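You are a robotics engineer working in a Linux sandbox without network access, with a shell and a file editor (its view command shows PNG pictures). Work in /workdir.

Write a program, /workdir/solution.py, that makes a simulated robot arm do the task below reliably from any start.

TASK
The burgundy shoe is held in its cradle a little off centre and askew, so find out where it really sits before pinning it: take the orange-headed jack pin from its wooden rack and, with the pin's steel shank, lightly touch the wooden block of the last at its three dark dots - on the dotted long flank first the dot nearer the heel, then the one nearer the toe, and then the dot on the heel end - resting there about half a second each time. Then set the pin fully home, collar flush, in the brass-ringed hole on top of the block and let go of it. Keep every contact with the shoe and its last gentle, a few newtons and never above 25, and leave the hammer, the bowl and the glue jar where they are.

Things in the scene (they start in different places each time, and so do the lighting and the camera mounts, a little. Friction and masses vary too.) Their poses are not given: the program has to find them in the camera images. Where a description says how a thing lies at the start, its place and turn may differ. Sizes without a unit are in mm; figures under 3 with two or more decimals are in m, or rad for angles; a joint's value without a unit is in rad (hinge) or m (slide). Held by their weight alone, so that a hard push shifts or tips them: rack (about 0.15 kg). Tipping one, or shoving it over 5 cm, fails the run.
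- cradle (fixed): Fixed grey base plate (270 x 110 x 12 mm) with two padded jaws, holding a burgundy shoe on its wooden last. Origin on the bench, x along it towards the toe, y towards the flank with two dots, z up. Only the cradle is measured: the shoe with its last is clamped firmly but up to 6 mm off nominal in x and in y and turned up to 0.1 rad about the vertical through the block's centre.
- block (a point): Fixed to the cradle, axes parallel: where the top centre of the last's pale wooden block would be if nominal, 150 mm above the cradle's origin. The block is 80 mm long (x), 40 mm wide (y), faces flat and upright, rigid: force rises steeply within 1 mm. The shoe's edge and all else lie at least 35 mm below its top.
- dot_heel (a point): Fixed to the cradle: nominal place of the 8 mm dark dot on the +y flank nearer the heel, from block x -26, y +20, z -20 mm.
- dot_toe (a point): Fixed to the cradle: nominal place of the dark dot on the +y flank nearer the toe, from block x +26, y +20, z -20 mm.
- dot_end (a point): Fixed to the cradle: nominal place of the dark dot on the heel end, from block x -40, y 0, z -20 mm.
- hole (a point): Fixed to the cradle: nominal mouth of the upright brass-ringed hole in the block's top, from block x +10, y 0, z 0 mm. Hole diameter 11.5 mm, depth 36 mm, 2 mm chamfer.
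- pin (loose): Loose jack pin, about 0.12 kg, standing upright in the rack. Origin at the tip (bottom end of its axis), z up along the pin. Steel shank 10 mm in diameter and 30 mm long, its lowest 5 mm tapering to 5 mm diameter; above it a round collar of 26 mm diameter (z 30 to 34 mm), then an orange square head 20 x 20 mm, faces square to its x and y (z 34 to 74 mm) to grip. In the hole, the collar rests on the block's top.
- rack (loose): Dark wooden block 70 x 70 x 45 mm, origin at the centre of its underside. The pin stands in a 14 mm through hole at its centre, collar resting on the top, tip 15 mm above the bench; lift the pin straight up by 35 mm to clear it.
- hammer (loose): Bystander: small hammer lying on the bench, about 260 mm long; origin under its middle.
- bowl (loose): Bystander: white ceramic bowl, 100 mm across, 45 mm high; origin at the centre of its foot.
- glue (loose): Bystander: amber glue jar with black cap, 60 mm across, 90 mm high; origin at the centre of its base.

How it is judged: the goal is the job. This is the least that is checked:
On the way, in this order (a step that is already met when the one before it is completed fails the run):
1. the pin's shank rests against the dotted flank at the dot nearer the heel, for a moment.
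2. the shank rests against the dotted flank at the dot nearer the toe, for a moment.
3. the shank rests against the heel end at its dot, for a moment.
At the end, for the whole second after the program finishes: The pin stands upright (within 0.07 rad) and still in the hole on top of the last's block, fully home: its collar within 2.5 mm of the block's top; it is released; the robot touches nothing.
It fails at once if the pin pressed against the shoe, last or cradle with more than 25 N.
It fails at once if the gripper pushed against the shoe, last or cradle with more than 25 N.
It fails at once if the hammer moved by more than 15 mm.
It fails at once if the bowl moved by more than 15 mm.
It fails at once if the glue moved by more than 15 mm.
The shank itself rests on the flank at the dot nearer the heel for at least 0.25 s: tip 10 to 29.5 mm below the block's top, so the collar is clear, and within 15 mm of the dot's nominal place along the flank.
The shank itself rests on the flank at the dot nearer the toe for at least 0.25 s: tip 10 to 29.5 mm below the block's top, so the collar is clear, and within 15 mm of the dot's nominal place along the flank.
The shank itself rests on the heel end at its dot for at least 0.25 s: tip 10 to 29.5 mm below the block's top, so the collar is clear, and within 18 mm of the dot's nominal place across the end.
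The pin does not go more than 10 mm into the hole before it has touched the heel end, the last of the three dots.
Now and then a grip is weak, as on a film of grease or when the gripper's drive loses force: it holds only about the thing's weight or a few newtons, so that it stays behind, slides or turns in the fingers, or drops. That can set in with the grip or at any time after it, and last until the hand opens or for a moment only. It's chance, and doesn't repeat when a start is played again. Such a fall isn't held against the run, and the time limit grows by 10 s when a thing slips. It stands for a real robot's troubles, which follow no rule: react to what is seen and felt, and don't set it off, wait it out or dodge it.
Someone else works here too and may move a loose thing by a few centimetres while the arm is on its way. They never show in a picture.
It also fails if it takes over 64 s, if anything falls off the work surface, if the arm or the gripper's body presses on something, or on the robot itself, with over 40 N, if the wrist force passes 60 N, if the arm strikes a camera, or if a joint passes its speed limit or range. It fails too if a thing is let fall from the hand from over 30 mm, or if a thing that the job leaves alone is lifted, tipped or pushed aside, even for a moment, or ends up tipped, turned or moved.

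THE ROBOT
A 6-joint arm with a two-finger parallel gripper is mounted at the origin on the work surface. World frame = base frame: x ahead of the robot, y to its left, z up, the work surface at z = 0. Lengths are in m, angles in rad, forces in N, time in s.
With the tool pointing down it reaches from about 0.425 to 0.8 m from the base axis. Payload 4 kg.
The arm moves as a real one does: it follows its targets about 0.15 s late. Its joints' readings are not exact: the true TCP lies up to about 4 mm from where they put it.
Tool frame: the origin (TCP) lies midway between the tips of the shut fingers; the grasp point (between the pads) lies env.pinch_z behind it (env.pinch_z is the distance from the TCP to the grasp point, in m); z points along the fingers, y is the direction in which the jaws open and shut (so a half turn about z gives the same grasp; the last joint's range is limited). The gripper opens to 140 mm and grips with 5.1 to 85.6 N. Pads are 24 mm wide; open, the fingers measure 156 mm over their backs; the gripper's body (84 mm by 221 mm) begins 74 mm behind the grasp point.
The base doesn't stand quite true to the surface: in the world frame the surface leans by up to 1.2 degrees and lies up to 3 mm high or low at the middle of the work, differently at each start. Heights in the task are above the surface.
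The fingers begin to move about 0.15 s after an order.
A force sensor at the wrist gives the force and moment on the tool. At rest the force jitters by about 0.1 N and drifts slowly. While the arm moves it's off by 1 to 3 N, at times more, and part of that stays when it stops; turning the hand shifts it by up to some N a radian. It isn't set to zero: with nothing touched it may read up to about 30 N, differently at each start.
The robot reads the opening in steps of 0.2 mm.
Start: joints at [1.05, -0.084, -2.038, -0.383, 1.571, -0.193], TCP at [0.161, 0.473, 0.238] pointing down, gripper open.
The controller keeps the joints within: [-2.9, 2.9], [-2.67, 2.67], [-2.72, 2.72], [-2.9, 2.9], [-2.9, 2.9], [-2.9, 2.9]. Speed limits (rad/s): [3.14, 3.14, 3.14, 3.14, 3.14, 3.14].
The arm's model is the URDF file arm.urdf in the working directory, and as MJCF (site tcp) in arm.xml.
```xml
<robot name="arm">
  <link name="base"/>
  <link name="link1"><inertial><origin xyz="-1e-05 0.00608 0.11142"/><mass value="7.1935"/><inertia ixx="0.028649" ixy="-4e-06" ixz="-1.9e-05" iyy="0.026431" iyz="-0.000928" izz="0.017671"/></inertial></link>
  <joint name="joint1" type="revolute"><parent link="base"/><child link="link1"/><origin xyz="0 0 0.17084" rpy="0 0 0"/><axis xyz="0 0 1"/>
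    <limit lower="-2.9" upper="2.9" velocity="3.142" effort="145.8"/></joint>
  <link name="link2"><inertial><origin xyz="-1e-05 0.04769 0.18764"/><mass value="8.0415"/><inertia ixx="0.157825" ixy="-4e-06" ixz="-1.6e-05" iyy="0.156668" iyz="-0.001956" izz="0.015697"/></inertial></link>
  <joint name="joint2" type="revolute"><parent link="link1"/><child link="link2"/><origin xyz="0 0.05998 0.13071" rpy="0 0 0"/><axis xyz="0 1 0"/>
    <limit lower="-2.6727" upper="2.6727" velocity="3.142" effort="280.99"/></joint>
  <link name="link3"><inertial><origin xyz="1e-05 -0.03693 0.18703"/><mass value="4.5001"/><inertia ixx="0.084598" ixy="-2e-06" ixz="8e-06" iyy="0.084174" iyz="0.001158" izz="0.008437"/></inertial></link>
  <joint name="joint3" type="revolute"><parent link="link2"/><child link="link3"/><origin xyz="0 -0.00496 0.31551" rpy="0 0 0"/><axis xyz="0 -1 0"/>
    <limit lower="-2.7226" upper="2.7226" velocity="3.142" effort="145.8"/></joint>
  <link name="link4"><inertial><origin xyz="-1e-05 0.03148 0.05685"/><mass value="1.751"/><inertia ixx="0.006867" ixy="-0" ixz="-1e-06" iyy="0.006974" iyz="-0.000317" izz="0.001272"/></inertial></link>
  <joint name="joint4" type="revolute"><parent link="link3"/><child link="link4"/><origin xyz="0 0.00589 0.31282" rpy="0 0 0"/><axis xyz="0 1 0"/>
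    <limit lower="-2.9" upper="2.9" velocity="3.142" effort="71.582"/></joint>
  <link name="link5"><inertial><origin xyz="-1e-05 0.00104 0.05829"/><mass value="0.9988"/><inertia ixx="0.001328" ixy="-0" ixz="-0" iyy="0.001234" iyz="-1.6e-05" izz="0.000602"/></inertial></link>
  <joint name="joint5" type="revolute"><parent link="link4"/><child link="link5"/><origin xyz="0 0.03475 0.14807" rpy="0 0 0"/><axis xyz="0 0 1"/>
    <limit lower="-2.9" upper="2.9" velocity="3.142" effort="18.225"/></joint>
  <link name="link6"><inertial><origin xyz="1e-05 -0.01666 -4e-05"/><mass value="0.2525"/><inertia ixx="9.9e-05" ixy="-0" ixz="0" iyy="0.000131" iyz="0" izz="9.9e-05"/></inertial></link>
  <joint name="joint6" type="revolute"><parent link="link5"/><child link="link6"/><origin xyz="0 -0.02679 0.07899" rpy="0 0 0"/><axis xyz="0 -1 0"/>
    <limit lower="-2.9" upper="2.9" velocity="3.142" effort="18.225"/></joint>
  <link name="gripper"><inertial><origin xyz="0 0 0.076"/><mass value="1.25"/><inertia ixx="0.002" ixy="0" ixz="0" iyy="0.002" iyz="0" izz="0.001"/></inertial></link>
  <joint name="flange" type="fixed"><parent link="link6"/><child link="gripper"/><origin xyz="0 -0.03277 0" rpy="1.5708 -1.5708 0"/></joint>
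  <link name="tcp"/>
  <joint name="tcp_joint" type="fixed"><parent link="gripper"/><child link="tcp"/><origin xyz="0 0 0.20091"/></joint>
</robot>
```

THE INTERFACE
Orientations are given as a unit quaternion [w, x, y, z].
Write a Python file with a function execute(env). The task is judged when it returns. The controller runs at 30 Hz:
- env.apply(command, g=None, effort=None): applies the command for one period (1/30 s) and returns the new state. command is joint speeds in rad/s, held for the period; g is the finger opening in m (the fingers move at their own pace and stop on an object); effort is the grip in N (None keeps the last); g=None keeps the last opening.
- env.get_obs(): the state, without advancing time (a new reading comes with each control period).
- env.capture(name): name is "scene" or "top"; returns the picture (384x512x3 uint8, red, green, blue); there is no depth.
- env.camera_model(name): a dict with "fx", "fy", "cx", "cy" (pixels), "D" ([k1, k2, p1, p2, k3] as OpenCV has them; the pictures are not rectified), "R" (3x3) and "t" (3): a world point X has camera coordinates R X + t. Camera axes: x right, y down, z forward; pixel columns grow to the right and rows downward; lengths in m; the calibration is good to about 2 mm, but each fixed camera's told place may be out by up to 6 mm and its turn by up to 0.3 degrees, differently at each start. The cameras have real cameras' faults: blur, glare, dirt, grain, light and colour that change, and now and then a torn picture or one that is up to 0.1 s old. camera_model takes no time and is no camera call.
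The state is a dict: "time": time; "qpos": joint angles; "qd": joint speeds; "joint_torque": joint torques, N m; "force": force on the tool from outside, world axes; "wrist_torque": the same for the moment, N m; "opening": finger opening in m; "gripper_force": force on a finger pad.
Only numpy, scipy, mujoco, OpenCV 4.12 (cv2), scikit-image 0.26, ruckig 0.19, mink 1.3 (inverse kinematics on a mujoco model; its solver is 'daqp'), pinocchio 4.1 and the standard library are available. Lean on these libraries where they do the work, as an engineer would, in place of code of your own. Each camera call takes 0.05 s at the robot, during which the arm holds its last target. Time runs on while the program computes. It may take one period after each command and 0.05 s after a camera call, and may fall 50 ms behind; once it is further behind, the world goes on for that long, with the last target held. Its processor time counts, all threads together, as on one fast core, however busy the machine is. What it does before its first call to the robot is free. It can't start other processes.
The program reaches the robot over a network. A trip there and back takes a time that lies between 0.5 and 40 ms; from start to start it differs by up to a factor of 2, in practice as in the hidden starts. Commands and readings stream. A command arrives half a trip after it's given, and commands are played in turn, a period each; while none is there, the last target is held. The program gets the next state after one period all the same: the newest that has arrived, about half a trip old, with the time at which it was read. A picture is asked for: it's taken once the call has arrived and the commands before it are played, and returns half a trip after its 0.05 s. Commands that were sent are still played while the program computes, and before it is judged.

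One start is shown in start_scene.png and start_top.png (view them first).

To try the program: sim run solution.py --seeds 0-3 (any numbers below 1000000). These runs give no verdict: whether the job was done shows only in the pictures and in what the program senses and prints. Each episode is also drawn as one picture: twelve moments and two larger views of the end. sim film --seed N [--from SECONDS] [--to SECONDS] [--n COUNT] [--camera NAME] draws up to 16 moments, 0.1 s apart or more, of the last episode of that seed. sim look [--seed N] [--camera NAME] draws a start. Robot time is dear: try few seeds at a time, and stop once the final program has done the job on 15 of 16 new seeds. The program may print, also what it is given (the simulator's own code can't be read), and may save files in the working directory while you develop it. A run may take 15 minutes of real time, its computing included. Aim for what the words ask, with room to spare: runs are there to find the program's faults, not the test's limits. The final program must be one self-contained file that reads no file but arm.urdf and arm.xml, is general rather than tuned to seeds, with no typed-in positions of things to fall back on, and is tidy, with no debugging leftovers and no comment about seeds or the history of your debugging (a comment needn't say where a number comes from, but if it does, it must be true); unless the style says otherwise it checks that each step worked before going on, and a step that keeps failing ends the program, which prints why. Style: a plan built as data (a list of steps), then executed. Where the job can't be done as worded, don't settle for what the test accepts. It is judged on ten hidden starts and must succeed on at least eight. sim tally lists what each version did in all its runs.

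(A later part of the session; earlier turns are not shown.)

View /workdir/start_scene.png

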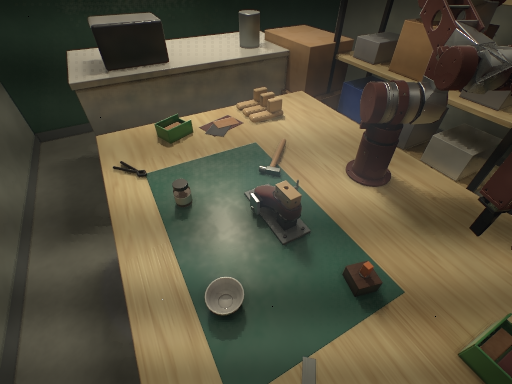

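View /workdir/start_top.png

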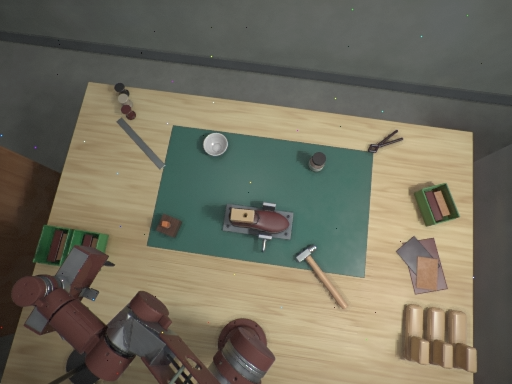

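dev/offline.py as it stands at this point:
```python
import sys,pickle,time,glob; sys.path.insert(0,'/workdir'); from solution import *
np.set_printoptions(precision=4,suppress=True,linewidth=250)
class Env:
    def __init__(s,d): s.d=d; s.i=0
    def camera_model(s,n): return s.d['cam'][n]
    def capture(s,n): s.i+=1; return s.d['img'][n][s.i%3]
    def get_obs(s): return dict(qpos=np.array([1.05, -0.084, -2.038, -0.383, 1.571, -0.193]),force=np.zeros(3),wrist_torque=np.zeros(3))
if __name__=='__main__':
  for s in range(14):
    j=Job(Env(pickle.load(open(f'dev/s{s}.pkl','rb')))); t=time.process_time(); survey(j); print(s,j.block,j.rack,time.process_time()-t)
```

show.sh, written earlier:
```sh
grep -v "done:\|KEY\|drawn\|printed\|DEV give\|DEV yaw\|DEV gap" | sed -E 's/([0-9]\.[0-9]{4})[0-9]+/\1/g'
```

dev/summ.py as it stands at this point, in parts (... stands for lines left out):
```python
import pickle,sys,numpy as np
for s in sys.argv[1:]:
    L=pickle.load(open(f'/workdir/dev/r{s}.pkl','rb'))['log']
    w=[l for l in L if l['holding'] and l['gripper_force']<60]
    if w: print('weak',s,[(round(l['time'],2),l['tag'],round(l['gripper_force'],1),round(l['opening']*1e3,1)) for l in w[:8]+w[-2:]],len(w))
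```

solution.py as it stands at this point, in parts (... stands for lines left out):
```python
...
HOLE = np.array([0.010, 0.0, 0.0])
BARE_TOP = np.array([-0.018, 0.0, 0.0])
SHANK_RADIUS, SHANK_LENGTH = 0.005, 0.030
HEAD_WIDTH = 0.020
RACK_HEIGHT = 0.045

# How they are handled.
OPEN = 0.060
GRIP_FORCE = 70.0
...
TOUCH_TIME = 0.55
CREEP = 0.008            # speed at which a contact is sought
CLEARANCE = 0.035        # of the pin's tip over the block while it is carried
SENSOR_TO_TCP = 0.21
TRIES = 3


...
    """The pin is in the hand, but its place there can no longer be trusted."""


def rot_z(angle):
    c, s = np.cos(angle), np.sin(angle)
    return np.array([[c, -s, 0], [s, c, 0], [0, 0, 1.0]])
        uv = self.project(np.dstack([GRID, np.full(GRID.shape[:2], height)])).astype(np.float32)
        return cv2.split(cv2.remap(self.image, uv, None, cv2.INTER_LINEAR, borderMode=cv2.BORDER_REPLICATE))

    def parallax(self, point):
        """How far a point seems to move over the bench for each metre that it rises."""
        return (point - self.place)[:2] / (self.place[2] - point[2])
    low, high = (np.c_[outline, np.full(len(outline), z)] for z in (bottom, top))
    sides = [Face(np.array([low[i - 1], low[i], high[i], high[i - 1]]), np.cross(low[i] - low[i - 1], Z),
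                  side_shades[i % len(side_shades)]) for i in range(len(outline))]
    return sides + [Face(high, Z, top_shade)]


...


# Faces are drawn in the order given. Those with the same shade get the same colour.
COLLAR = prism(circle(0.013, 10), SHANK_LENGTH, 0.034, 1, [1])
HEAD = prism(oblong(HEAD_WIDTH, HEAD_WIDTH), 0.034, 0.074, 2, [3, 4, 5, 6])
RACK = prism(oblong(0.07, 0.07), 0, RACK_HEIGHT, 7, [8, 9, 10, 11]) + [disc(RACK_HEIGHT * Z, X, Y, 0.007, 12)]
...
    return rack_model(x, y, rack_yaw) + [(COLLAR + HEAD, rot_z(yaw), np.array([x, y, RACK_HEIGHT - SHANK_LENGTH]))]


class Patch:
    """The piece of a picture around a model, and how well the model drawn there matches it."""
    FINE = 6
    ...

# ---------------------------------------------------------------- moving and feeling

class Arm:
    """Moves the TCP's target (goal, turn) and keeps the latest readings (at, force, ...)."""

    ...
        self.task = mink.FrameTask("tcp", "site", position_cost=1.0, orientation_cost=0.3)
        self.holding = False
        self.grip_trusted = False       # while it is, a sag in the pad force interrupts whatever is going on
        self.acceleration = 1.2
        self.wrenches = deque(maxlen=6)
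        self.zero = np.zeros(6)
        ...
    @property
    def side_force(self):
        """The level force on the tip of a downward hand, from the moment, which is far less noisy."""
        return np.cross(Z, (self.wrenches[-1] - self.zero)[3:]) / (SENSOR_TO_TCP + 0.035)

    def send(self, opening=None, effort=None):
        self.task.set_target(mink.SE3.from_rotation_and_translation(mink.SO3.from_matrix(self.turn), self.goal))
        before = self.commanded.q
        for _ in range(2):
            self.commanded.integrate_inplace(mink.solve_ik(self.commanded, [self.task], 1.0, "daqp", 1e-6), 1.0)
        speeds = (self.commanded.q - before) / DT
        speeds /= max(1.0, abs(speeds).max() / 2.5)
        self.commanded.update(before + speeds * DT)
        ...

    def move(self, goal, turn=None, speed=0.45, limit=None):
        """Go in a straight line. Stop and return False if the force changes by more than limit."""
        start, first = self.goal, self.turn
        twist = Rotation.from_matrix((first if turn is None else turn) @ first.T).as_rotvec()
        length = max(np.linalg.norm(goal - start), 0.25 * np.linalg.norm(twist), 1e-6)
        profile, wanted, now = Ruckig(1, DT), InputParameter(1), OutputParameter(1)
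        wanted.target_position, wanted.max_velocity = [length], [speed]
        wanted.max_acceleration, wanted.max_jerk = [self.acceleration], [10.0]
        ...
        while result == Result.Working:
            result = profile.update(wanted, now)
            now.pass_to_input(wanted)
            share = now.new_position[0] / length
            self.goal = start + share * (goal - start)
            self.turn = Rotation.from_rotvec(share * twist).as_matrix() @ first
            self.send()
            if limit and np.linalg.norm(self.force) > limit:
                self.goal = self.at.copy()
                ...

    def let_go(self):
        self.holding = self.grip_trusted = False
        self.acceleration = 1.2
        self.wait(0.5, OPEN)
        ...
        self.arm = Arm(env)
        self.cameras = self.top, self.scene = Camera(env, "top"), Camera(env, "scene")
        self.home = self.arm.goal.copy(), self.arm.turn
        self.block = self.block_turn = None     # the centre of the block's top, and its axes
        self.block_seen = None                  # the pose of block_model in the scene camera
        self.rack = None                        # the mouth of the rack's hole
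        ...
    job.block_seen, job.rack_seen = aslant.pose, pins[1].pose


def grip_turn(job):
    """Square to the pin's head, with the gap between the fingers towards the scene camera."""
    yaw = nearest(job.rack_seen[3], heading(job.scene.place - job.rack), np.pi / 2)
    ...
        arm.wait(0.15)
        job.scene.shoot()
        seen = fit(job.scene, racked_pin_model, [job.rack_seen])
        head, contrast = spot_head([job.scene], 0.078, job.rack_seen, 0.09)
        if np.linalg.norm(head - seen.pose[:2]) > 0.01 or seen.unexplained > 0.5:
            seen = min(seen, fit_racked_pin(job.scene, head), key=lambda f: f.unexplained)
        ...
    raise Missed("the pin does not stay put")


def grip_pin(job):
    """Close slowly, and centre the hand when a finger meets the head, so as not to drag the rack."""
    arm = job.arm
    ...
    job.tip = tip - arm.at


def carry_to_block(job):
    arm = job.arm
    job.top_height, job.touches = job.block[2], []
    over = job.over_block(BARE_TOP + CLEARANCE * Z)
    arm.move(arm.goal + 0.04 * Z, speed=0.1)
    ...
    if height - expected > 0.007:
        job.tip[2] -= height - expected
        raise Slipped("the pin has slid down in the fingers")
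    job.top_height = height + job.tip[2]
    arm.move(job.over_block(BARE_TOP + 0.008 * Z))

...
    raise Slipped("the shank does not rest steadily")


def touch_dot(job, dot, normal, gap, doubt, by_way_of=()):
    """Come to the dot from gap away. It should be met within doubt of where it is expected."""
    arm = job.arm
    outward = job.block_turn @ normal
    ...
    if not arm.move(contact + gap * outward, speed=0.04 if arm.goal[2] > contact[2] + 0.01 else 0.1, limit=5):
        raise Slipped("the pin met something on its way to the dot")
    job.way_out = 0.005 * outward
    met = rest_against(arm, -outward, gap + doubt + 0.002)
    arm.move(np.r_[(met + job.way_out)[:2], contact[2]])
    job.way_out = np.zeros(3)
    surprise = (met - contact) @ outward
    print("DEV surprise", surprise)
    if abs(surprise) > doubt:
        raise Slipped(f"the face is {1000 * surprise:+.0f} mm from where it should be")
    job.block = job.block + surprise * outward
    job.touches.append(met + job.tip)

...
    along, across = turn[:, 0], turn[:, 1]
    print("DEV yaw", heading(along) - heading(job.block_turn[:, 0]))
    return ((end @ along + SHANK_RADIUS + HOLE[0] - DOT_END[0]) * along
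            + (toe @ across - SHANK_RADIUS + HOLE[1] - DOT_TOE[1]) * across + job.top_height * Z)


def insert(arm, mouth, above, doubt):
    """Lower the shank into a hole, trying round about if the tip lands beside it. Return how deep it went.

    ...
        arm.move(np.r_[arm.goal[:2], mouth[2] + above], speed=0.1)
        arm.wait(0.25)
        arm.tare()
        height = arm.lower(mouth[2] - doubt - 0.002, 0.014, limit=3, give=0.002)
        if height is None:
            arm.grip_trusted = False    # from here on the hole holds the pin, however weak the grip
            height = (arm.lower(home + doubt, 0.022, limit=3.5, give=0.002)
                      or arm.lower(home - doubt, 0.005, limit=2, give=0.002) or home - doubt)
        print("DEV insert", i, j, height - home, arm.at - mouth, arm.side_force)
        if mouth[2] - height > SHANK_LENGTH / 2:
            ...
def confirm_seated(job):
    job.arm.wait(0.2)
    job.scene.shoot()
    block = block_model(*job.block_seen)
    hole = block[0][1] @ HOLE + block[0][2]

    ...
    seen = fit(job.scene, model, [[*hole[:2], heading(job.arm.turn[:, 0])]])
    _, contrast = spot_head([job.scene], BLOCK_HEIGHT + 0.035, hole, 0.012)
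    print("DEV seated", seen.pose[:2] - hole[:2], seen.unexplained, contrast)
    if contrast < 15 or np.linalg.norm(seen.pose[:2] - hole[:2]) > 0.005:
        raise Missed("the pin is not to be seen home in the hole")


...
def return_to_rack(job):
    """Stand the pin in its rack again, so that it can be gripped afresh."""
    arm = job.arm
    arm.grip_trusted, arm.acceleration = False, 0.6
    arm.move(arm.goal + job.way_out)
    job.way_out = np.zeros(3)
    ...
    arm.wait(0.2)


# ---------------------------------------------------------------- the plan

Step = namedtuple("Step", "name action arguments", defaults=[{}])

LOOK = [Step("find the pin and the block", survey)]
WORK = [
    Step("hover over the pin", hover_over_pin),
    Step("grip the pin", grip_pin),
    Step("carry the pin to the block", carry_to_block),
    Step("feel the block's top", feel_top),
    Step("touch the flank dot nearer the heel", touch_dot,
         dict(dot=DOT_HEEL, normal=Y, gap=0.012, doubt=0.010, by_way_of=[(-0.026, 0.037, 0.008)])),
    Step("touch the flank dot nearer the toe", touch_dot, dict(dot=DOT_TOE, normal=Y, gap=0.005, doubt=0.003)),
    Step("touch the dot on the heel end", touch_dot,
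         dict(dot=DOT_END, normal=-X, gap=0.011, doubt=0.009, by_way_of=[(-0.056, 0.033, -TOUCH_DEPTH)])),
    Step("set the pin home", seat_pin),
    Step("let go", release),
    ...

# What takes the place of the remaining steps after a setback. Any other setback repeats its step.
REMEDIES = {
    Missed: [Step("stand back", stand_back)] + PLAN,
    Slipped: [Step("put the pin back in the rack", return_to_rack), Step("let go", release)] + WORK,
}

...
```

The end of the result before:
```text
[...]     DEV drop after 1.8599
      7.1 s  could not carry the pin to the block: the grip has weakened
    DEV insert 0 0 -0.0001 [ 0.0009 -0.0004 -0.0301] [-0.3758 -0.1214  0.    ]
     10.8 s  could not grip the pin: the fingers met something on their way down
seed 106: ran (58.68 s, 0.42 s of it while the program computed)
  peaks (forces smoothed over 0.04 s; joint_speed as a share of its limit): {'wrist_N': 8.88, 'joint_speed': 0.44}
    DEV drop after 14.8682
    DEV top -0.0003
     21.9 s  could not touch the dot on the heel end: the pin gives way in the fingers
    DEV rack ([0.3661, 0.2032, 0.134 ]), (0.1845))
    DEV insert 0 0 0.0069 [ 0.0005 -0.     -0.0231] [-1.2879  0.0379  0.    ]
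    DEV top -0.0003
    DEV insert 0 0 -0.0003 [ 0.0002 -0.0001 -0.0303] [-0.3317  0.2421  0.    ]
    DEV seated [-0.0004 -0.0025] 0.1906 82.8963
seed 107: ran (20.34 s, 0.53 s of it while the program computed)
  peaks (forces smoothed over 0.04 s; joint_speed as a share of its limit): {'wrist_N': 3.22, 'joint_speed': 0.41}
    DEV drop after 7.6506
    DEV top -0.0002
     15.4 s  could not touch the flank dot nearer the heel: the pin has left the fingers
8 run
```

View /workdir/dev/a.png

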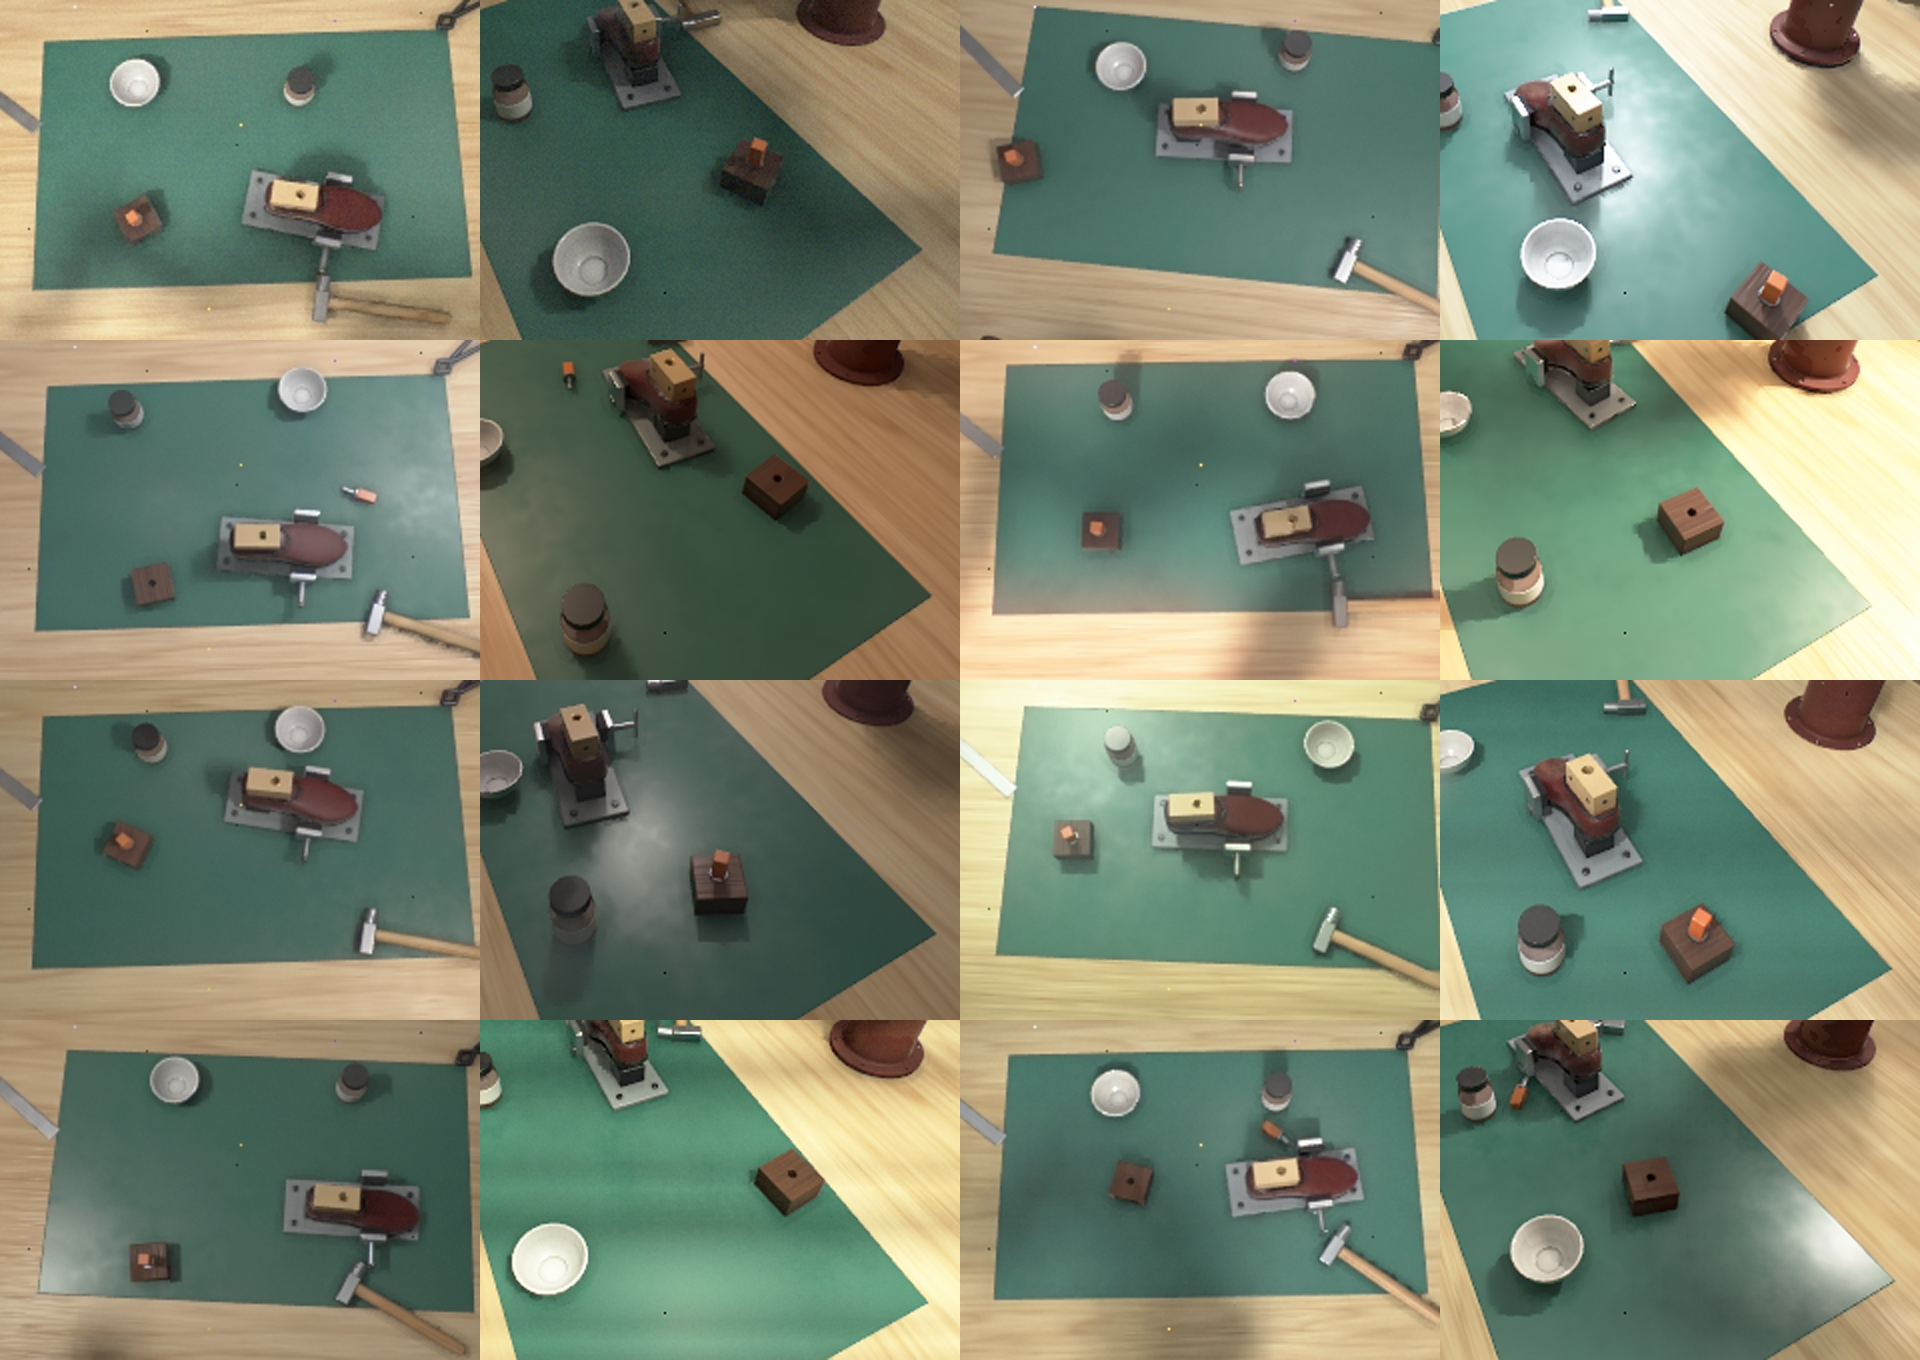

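```bash
cd /workdir; cp solution.py dev/v_before_fallen.py; python - <<'E'
s=open('solution.py').read()
def rep(a,b):
    global s
    assert s.count(a)==1,a
    s=s.replace(a,b)
def between(a,b,new):
    global s
    i=s.index(a); j=s.index(b,i); s=s[:i]+new+s[j:]
rep("HEAD_WIDTH = 0.020\n","HEAD_WIDTH, HEAD_MIDDLE = 0.020, 0.054\nLYING_HEIGHT, LYING_SLOPE = 0.0114, 0.07    # of the head's middle and the axis, when resting on collar and head\n")
rep("SENSOR_TO_TCP = 0.21\n","CARRY_ACCELERATION, CAREFUL_ACCELERATION = 1.2, 0.6\nSENSOR_TO_SHANK = 0.245\n")
rep("(SENSOR_TO_TCP + 0.035)","SENSOR_TO_SHANK")
s=s.replace("self.acceleration = 1.2","self.acceleration = CARRY_ACCELERATION").replace("False, 0.6","False, CAREFUL_ACCELERATION")
rep('''def rot_z(angle):''','''class Fallen(Setback):
    """The pin lies on the bench."""


def rot_y(angle):
    c, s = np.cos(angle), np.sin(angle)
    return np.array([[c, 0, s], [0, 1.0, 0], [-s, 0, c]])


def rot_z(angle):''')
rep("    return sides + [Face(high, Z, top_shade)]","    return sides + [Face(low, -Z, top_shade), Face(high, Z, top_shade)]")
rep("COLLAR = prism","SHANK = prism(circle(SHANK_RADIUS, 6), 0.002, SHANK_LENGTH, 7, [7])\nCOLLAR = prism")
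rep('''class Patch:''','''def lying_pin_model(x, y, yaw):
    """x and y are those of the head's middle; yaw is the way that the tip points."""
    turn = rot_z(yaw) @ rot_y(-np.pi / 2 - LYING_SLOPE)
    return [(HEAD + COLLAR + SHANK, turn, np.array([x, y, LYING_HEIGHT]) - HEAD_MIDDLE * turn[:, 2])]


class Patch:''')
rep('''    def parallax(self''','''    def covered(self):
        """A mask of the pixels that show neither the green mat nor the pale bench."""
        red, green, blue = cv2.split(blur(self.image, 1))
        wood = (red - blue > 0.15 * red) & (green > 0.68 * red)
        wood &= green > 0.55 * np.median(green[wood])
        return ~(wood | (green > 1.06 * red))

    def parallax(self''')
rep('''    def send(self, opening=None, effort=None):
        self.task.set_target(mink.SE3.from_rotation_and_translation(mink.SO3.from_matrix(self.turn), self.goal))
        before = self.commanded.q
        for _ in range(2):
            self.commanded.integrate_inplace(mink.solve_ik(self.commanded, [self.task], 1.0, "daqp", 1e-6), 1.0)
''','''    def solve(self, joints, goal, turn):
        self.task.set_target(mink.SE3.from_rotation_and_translation(mink.SO3.from_matrix(turn), goal))
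        for _ in range(2):
            joints.integrate_inplace(mink.solve_ik(joints, [self.task], 1.0, "daqp", 1e-6), 1.0)

    def can_follow(self, poses):
        """Whether straight moves through these poses keep off joint limits, singularities and the bench."""
        joints = mink.Configuration(self.commanded.model, self.commanded.q)
        margin = self.commanded.model.jnt_range[:, 1] - 0.12
        last = self.goal, self.turn
        for pose in poses:
            length, pose_at = straight(*last, *pose)
            for share in np.linspace(0, 1, int(length / 0.03) + 2)[1:]:
                self.solve(joints, *pose_at(share))
                q, wrist = joints.q, joints.data.body("link4").xpos
                if (np.any(abs(q) > margin) or abs(q[2]) < 0.35 or abs(np.sin(q[4])) < 0.45 or wrist[2] < 0.14
                        or np.linalg.norm(self.task.compute_error(joints)) > 0.005):
                    return False
            last = pose
        return True

    def send(self, opening=None, effort=None):
        before = self.commanded.q
        self.solve(self.commanded, self.goal, self.turn)
''')
rep('''        start, first = self.goal, self.turn
        twist = Rotation.from_matrix((first if turn is None else turn) @ first.T).as_rotvec()
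        length = max(np.linalg.norm(goal - start), 0.25 * np.linalg.norm(twist), 1e-6)
''','''        length, pose_at = straight(self.goal, self.turn, goal, self.turn if turn is None else turn)
''')
rep('''            share = now.new_position[0] / length
            self.goal = start + share * (goal - start)
            self.turn = Rotation.from_rotvec(share * twist).as_matrix() @ first
''','''            self.goal, self.turn = pose_at(now.new_position[0] / length)
''')
rep('''class Arm:''','''def straight(start, first_turn, goal, last_turn):
    """The length of a straight move (a radian counts as 0.3 m), and its pose at any share of the way."""
    twist = Rotation.from_matrix(last_turn @ first_turn.T).as_rotvec()

    def pose_at(share):
        return start + share * (goal - start), Rotation.from_rotvec(share * twist).as_matrix() @ first_turn

    return max(np.linalg.norm(goal - start), 0.3 * np.linalg.norm(twist), 1e-6), pose_at


class Arm:''')
between("        self.block = self.block_turn","def grip_turn",'''        self.block_sightings = None             # the pose of block_model in each camera
        self.block = self.block_turn = None     # the centre of the block's top as seen, and its axes
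        self.block_felt = None                  # the same centre, put right by each touch
        self.rack_seen = None                   # the pose of racked_pin_model in the scene camera
        self.rack = None                        # the mouth of the rack's hole
        self.off_centre = np.zeros(3)           # how far beside that the fingers felt the pin
        self.tip = None                         # from the TCP to the tip of the held pin
        self.touches = []                       # where the tip was at each dot
        self.way_out = np.zeros(3)              # the move that takes the shank off the face it is on
        self.lying = None                       # the pose of lying_pin_model, once the pin has fallen
        self.rescue = None                      # how it will be stood up again

    def over_block(self, offset):
        """The TCP's place when the pin's tip is at this offset from the centre of the block's top."""
        return self.block_felt + self.block_turn @ offset - self.tip

    def rack_moved(self, seen):
        self.rack[:2] += seen[:2] - self.rack_seen[:2]
        self.rack_seen[:len(seen)] = seen

    def locate(self, pin_fits, height):
        """Place the block and the pin together, so that the cameras' errors are the same in both."""
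        sightings = [[pose[:2] for pose in self.block_sightings], [f.pose[:2] for f in pin_fits]]
        self.block, pin = triangulate(self.cameras, sightings, np.array([BLOCK_HEIGHT, height]))
        return pin


def take_pictures(job):
    for camera in job.cameras:
        camera.shoot()


def require_agreement(job, fits, name):
    print("DEV", name, fits)
    if max(f.unexplained for f in fits) > 0.7 or np.linalg.norm((fits[0].pose - fits[1].pose)[:2]) > 0.025:
        take_pictures(job)
        raise Setback(f"the cameras do not both show {name}")


def find_block(job):
    rough = spot_block(job.top, job.scene)
    above = fit(job.top, block_model, [rough, rough - [0, 0, np.pi]])
    aslant = fit(job.scene, block_model, [above.pose + [*d, 0] for d in circle(0.006, 3)])
    require_agreement(job, [above, aslant], "the block")
    job.block_sightings = above.pose, aslant.pose
    job.block_turn = rot_z(above.pose[2] + np.clip(aslant.pose[2] - above.pose[2], -0.04, 0.04) / 2)


def fit_racked_pin(camera, xy):
    return fit(camera, racked_pin_model, [[*xy, yaw, yaw] for yaw in (-0.4, 0.4)])


def find_pin(job):
    head, contrast = spot_head(job.cameras, RACKED_HEAD)
    if job.rack is not None:
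        lying_head, lying_contrast = spot_head(job.cameras, HEAD_WIDTH)
        print("DEV contrasts", contrast, lying_contrast)
        if lying_contrast > contrast and np.linalg.norm(lying_head - head) + 0.0 >= 0:
            above = fit(job.top, lying_pin_model, [[*lying_head, heading(d)] for d in circle(1, 6)])
            ends = [[fit(camera, lying_pin_model, [above.pose + [0, 0, flip]]) for camera in job.cameras]
                    for flip in (0, np.pi)]
            print("DEV ends", ends)
            fits = min(ends, key=lambda pair: sum(f.unexplained for f in pair))
            require_agreement(job, fits, "the pin lying flat")
            job.lying = job.locate(fits, LYING_HEIGHT), np.mean([f.pose[2] for f in fits])
            raise Fallen("it lies on the bench")
    fits = [fit_racked_pin(camera, head) for camera in job.cameras]
    require_agreement(job, fits, "the pin in its rack")
    job.rack, job.rack_seen = job.locate(fits, RACK_HEIGHT), fits[1].pose


''')
rep(" and np.linalg.norm(lying_head - head) + 0.0 >= 0","")
rep("the pose of lying_pin_model, once the pin has fallen","a fallen pin's head, and the way its tip points")
rep("RACK_HEIGHT = 0.045\n","RACK_HEIGHT = 0.045\nRACKED_HEAD = 0.078      # height of the brightest part of the head, in the rack\n")
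s=s.replace("[job.scene], 0.078","[job.scene], RACKED_HEAD")
between("def grip_pin","def carry_to_block",'''def close_on_head(arm):
    """Close slowly, and centre the hand when a finger meets the head, so as not to drag the rack."""
    opening = 0.042
    arm.wait(0.4, opening, effort=10)
    arm.tare()
    while opening > 0.6 * HEAD_WIDTH and arm.state["gripper_force"] < 0.05:
        opening -= 0.018 * DT
        arm.tick(opening=opening)
    gap = arm.state["opening"] - HEAD_WIDTH
    jaws, push = arm.turn[:, 1], 0.0
    if gap > 0.002:
        for _ in range(4):
            push += arm.side_force @ jaws
            arm.tick(opening=HEAD_WIDTH + gap)
        arm.move(arm.goal + np.sign(push) * jaws * (gap / 2 - 0.0005))
    print("DEV gap", gap, push)
    arm.wait(0.4, 0.0)
    arm.wait(0.3, effort=GRIP_FORCE)
    if abs(arm.state["opening"] - HEAD_WIDTH) > 0.003:
        raise Missed(f"the fingers stopped {1000 * arm.state['opening']:.0f} mm apart")
    arm.holding = True


def grip_pin(job):
    arm = job.arm
    tip = job.rack - SHANK_LENGTH * Z
    if abs(arm.state["opening"] - OPEN) > 0.005:
        raise Missed("the fingers are not open")
    arm.move(np.r_[tip[:2], arm.goal[2] - 0.015], grip_turn(job))
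    arm.tare()
    if not arm.move(tip + GRIP_HEIGHT * Z, speed=0.07, limit=6):
        raise Missed("the fingers met something on their way down")
    close_on_head(arm)
    arm.grip_trusted = True
    job.tip = tip - arm.at
    job.off_centre = -(job.tip @ arm.turn[:, 1]) * arm.turn[:, 1]


''')
rep("job.top_height, job.touches = job.block[2], []","job.block_felt, job.touches = job.block.copy(), []")
rep("job.top_height = height + job.tip[2]","job.block_felt[2] = height + job.tip[2]")
rep("job.top_height * Z","job.block_felt[2] * Z")
rep("job.block = job.block + surprise * outward","job.block_felt += surprise * outward")
rep('''def touch_dot(job, dot, normal, gap, doubt, by_way_of=()):
    """Come to the dot from gap away. It should be met within doubt of where it is expected."""''',
'''def touch_dot(job, dot, normal, gap, early, late, by_way_of=()):
    """Come to the dot from gap away.

    A face met more than early or late from where it is expected shows that the pin has turned in
    the fingers, or has slid so that its collar touches.
    """''')
rep("gap + doubt + 0.002","gap + late")
rep("if abs(surprise) > doubt:","if not -late < surprise < early:")
rep("gap=0.012, doubt=0.010","gap=0.011, early=0.0045, late=0.009")
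rep("gap=0.005, doubt=0.003))","gap=0.005, early=0.003, late=0.003))")
rep("dict(dot=DOT_END, normal=-X, gap=0.011, doubt=0.009,","dict(dot=DOT_END, normal=-X, gap=0.010, early=0.0045, late=0.009,")
rep("touch_dot, dict(dot=DOT_TOE","touch_dot,\n         dict(dot=DOT_TOE")
rep("(-0.026, 0.037, 0.008)","(-0.026, 0.036, 0.008)")
rep("def insert(arm, mouth, above, doubt):","def insert(arm, mouth, above, doubt, give=0.002):")
s=s.replace(", give=0.002)\n",", give=give)\n").replace("give=0.002) or","give=give) or").replace("doubt, give=give):","doubt, give=0.002):")
rep("block_model(*job.block_seen)","block_model(*job.block_sightings[1])")
rep('''    if contrast < 15 or np.linalg.norm(seen.pose[:2] - hole[:2]) > 0.005:
        raise Missed("the pin is not to be seen home in the hole")''','''    if contrast < 15:
        raise Missed("there is no pin to be seen in the hole")
    if np.linalg.norm(seen.pose[:2] - hole[:2]) > 0.006:
        raise Setback("the pin seems to stand proud")''')
rep('''# ---------------------------------------------------------------- the plan
''','''# ---------------------------------------------------------------- standing a fallen pin up

Rescue = namedtuple("Rescue", "grip lean upright")    # the hand's pose on the pin, its lean, its turn at the rack
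HIGH = 0.27      # a height at which the hand clears everything, however it leans


def lattice(xs, ys, zs):
    return np.stack(np.meshgrid(xs, ys, zs), -1).reshape(-1, 3)


HAND = np.vstack([lattice(np.linspace(-0.047, 0.047, 6), np.linspace(-0.115, 0.115, 13), [-0.081, -0.11, -0.14, -0.17]),
                  lattice([-0.014, 0.014], [-0.04, 0.04], [-0.005, -0.03, -0.055])])


def plan_rescue(job):
    """Choose how to lean the hand on the lying pin, so that leaning it the other way stands the pin up."""
    look_at_rack(job)
    masks = [camera.covered() for camera in job.cameras]

    def clear(goal, turn):
        """No point of the hand lies in the block, or where both cameras see something other than the ground."""
        points = np.vstack([goal + rise * Z + HAND @ turn.T for rise in (0, 0.03, 0.07)])
        points = points[np.linalg.norm((points - job.rack)[:, :2], axis=1) + points[:, 2] > 0.11 if goal[2] > 0.04
                        else slice(None)]
        hidden = True
        for camera, mask in zip(job.cameras, masks):
            u, v = np.clip(camera.project(points).round().astype(int), 0, np.array(mask.shape[::-1]) - 1).T
            hidden = hidden & mask[v, u]
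        in_block = np.all((abs((points - job.block) @ job.block_turn + 0.05 * Z) < [0.05, 0.03, 0.06]), 1)
        return not np.any(hidden | in_block)

    head, yaw = job.lying
    for lean in (0.7, 0.5, 0.3, 0.1):
        for flip in (0, np.pi):
            turn = rot_z(yaw) @ rot_y(-lean) @ pointing_down(flip)
            goal = head + 0.010 * np.sin(lean) * (rot_z(yaw) @ X)
            goal[2] += PAD_HALF_WIDTH * np.sin(lean) - LYING_HEIGHT
            way = [(np.r_[goal[:2], HIGH], turn), (goal, turn), (np.r_[goal[:2], HIGH], turn)]
            if not (clear(goal, turn) and job.arm.can_follow(way)):
                continue
            for swing in (1.6, -1.6, 2.0, -2.0, 1.2, -1.2, 2.5, -2.5):
                upright = (rot_z(heading(job.rack) + swing + np.pi) @ rot_y(np.pi / 2 + LYING_SLOPE - lean)
                           @ pointing_down(flip))
                set_down, over = job.rack + 0.022 * Z, np.r_[job.rack[:2], HIGH]
                if clear(set_down, upright) and job.arm.can_follow(
                        way + [(over, upright), (set_down, upright), (over, upright), (over, job.home[1])]):
                    job.rescue = Rescue((goal, turn), lean, upright)
                    print("DEV rescue", lean, flip, swing)
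                    return
    take_pictures(job)
    raise Setback("the hand has no room to take the pin where it lies")


def grip_lying_pin(job):
    arm = job.arm
    (goal, turn), (head, yaw) = job.rescue.grip, job.lying
    arm.move(np.r_[goal[:2], HIGH], turn)
    arm.move(goal + 0.035 * Z)
    arm.move(goal + 0.010 * Z, speed=0.06)
    arm.wait(0.25)
    arm.tare()
    bench = arm.lower(goal[2] - 0.010, 0.012)
    if bench is None:
        raise Missed("the fingers found no bench")
    arm.move(np.r_[arm.goal[:2], bench + 0.002])
    close_on_head(arm)
    axis = rot_z(yaw) @ rot_y(-LYING_SLOPE) @ X
    tip = head + HEAD_MIDDLE * axis + (bench - goal[2]) * Z - arm.at
    job.tip = job.rescue.upright @ ((tip @ turn) * [1, 0, 1])
    print("DEV bench", bench - goal[2], job.tip)


def stand_pin_in_rack(job):
    arm = job.arm
    mouth = job.rack + job.off_centre - job.tip
    arm.move(np.r_[arm.goal[:2], HIGH])
    arm.move(np.r_[mouth[:2], HIGH], job.rescue.upright)
    arm.move(mouth + 0.02 * Z)
    try:
        insert(arm, mouth, 0.010, 0.006, give=0.0)
    except Slipped as setback:
        raise Setback(str(setback)) from None
    arm.let_go()
    arm.move(np.r_[arm.goal[:2], HIGH])
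    arm.move(arm.goal, job.home[1])
    job.rack_seen[3] = heading(job.rescue.upright[:, 1])


# ---------------------------------------------------------------- the plan
''')
rep("CARRY_ACCELERATION, CAREFUL_ACCELERATION = 1.2, 0.6\n","CARRY_ACCELERATION, CAREFUL_ACCELERATION = 1.2, 0.6\nPAD_HALF_WIDTH = 0.012\n")
rep('LOOK = [Step("find the pin and the block", survey)]\n','LOOK = [Step("take pictures", take_pictures), Step("find the block", find_block), Step("find the pin", find_pin)]\n')
rep('''    Missed: [Step("stand back", stand_back)] + PLAN,
''','''    Missed: [Step("stand back", stand_back), Step("take pictures", take_pictures),
             Step("find the pin", find_pin)] + WORK,
    Fallen: [Step("find a way to the fallen pin", plan_rescue), Step("grip the fallen pin", grip_lying_pin),
             Step("stand the pin in its rack", stand_pin_in_rack)] + WORK,
''')
open('solution.py','w').write(s)
E
cat > dev/off2.py <<'E'
import sys,pickle,time; sys.path.insert(0,'/workdir/dev'); from offline import *
import solution as S
T=[]
for s in map(int,sys.argv[1:]):
    d=pickle.load(open(f'dev/r{s}.pkl','rb'))
    g=lambda sl:{n:[p[2] for p in d['pics'] if p[1]==n][sl] for n in('top','scene')}
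    e=Env(dict(cam=d['cam'],img=g(slice(0,3)))); j=Job(e); take_pictures(j); find_block(j); find_pin(j)
    e.d['img']=g(slice(-3,None)); take_pictures(j); t=time.process_time()
    try: find_pin(j); print('racked')
    except Fallen:
        print('fallen',j.lying,time.process_time()-t)
        try: plan_rescue(j)
        except Setback as x: print(x)
        print(time.process_time()-t)
    T.append(np.hstack([np.where(c.covered()[...,None],[255,0,255],c.image[...,::-1]).astype(np.uint8) for c in j.cameras]))
cv2.imwrite('dev/a.png',np.vstack([np.hstack(T[i:i+2]) for i in range(0,len(T),2)]))
E
OMP_NUM_THREADS=1 python dev/off2.py 100 101 102 104 105 107 | sed 's/np.float64//g;s/Fit(pose=array//g;s/unexplained=//g' | bash dev/show.sh
```

View /workdir/dev/a.png

```text
DEV the block [([ 0.4531, -0.09  , -1.7307]), (0.1457)), ([ 0.4502, -0.0867, -1.7367]), (0.2044))]
DEV the pin in its rack [([0.4273, 0.2087, 0.4747, 0.5764]), (0.1632)), ([0.4278, 0.2167, 0.4802, 0.5651]), (0.1965))]
DEV contrasts 53.5566 13.7693
DEV the pin in its rack [([0.4273, 0.2094, 0.4869, 0.6118]), (0.1700)), ([0.4277, 0.2174, 0.4782, 0.5692]), (0.1967))]
racked
DEV the block [([ 0.5824,  0.0594, -1.4523]), (0.1423)), ([ 0.5874,  0.0645, -1.4611]), (0.2610))]
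DEV the pin in its rack [([0.4777, 0.3945, 0.307 , 0.5436]), (0.1718)), ([0.4854, 0.4029, 0.3062, 0.5307]), (0.2141))]
DEV contrasts 54.3469 28.5449
DEV the pin in its rack [([0.4776, 0.3933, 0.3059, 0.4942]), (0.1834)), ([0.4854, 0.4021, 0.3121, 0.4192]), (0.2207))]
racked
DEV the block [([ 0.4592, -0.0142, -1.6138]), (0.1675)), ([ 0.4544, -0.015 , -1.6065]), (0.1523))]
DEV the pin in its rack [([ 0.389 ,  0.1935,  0.1941, -0.008 ]), (0.1506)), ([0.3826, 0.1896, 0.1841, 0.0032]), (0.2271))]
DEV contrasts 22.4325 82.6427
DEV ends [[([ 0.5563, -0.2346, -1.958 ]), (0.2671)), ([ 0.5502, -0.2362, -1.9171]), (0.3821))], [([ 0.5568, -0.2328,  1.1992]), (0.3380)), ([ 0.5528, -0.229 ,  1.2164]), (0.1770))]]
DEV the pin lying flat [([ 0.5568, -0.2328,  1.1992]), (0.3380)), ([ 0.5528, -0.229 ,  1.2164]), (0.1770))]
fallen (array([ 0.5547, -0.2314,  0.0106]), (1.2078)) 0.4058
DEV rack ([0.3817, 0.1898, 0.1954]), (0.1736))
DEV rescue 0.5 0 -1.6
0.5761
DEV the block [([ 0.6156, -0.0373, -1.7119]), (0.1196)), ([ 0.6225, -0.0366, -1.7036]), (0.1610))]
DEV the pin in its rack [([ 0.527 ,  0.2398, -0.4371, -0.5776]), (0.1330)), ([ 0.5336,  0.2402, -0.4306, -0.6802]), (0.2861))]
DEV contrasts 40.0147 19.7891
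DEV the pin in its rack [([ 0.5272,  0.2391, -0.438 , -0.7239]), (0.1410)), ([ 0.5335,  0.2398, -0.4283, -0.8091]), (0.2921))]
racked
DEV the block [([ 0.5821,  0.0652, -1.4885]), (0.1653)), ([ 0.5788,  0.0536, -1.5724]), (0.5198))]
DEV the pin in its rack [([ 0.5376,  0.302 ,  0.046 , -0.1046]), (0.2156)), ([0.5281, 0.2928, 0.2651, 0.4551]), (0.3707))]
DEV contrasts 56.4244 32.9562
DEV the pin in its rack [([0.5375, 0.2997, 0.07  , 0.469 ]), (0.2153)), ([0.5374, 0.2956, 0.257 , 0.5629]), (0.4710))]
racked
DEV the block [([ 0.5197, -0.1283, -1.4701]), (0.1296)), ([ 0.5251, -0.1197, -1.4719]), (0.1898))]
DEV the pin in its rack [([ 0.527 ,  0.1475, -0.2666, -0.128 ]), (0.1401)), ([ 0.5344,  0.1574, -0.2753, -0.2036]), (0.1511))]
DEV contrasts 23.1762 75.6476
DEV ends [[([ 0.6376, -0.1348,  0.9101]), (0.1840)), ([ 0.6414, -0.1276,  0.948 ]), (0.3005))], [([ 0.6369, -0.1367,  4.0554]), (0.2467)), ([ 0.6423, -0.1269,  4.082 ]), (0.2761))]]
DEV the pin lying flat [([ 0.6376, -0.1348,  0.9101]), (0.1840)), ([ 0.6414, -0.1276,  0.948 ]), (0.3005))]
fallen (array([ 0.6395, -0.132 ,  0.01  ]), (0.9290)) 0.3408
DEV rack ([ 0.534 ,  0.1568, -0.2731]), (0.1249))
the hand has no room to take the pin where it lies
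0.4122
```

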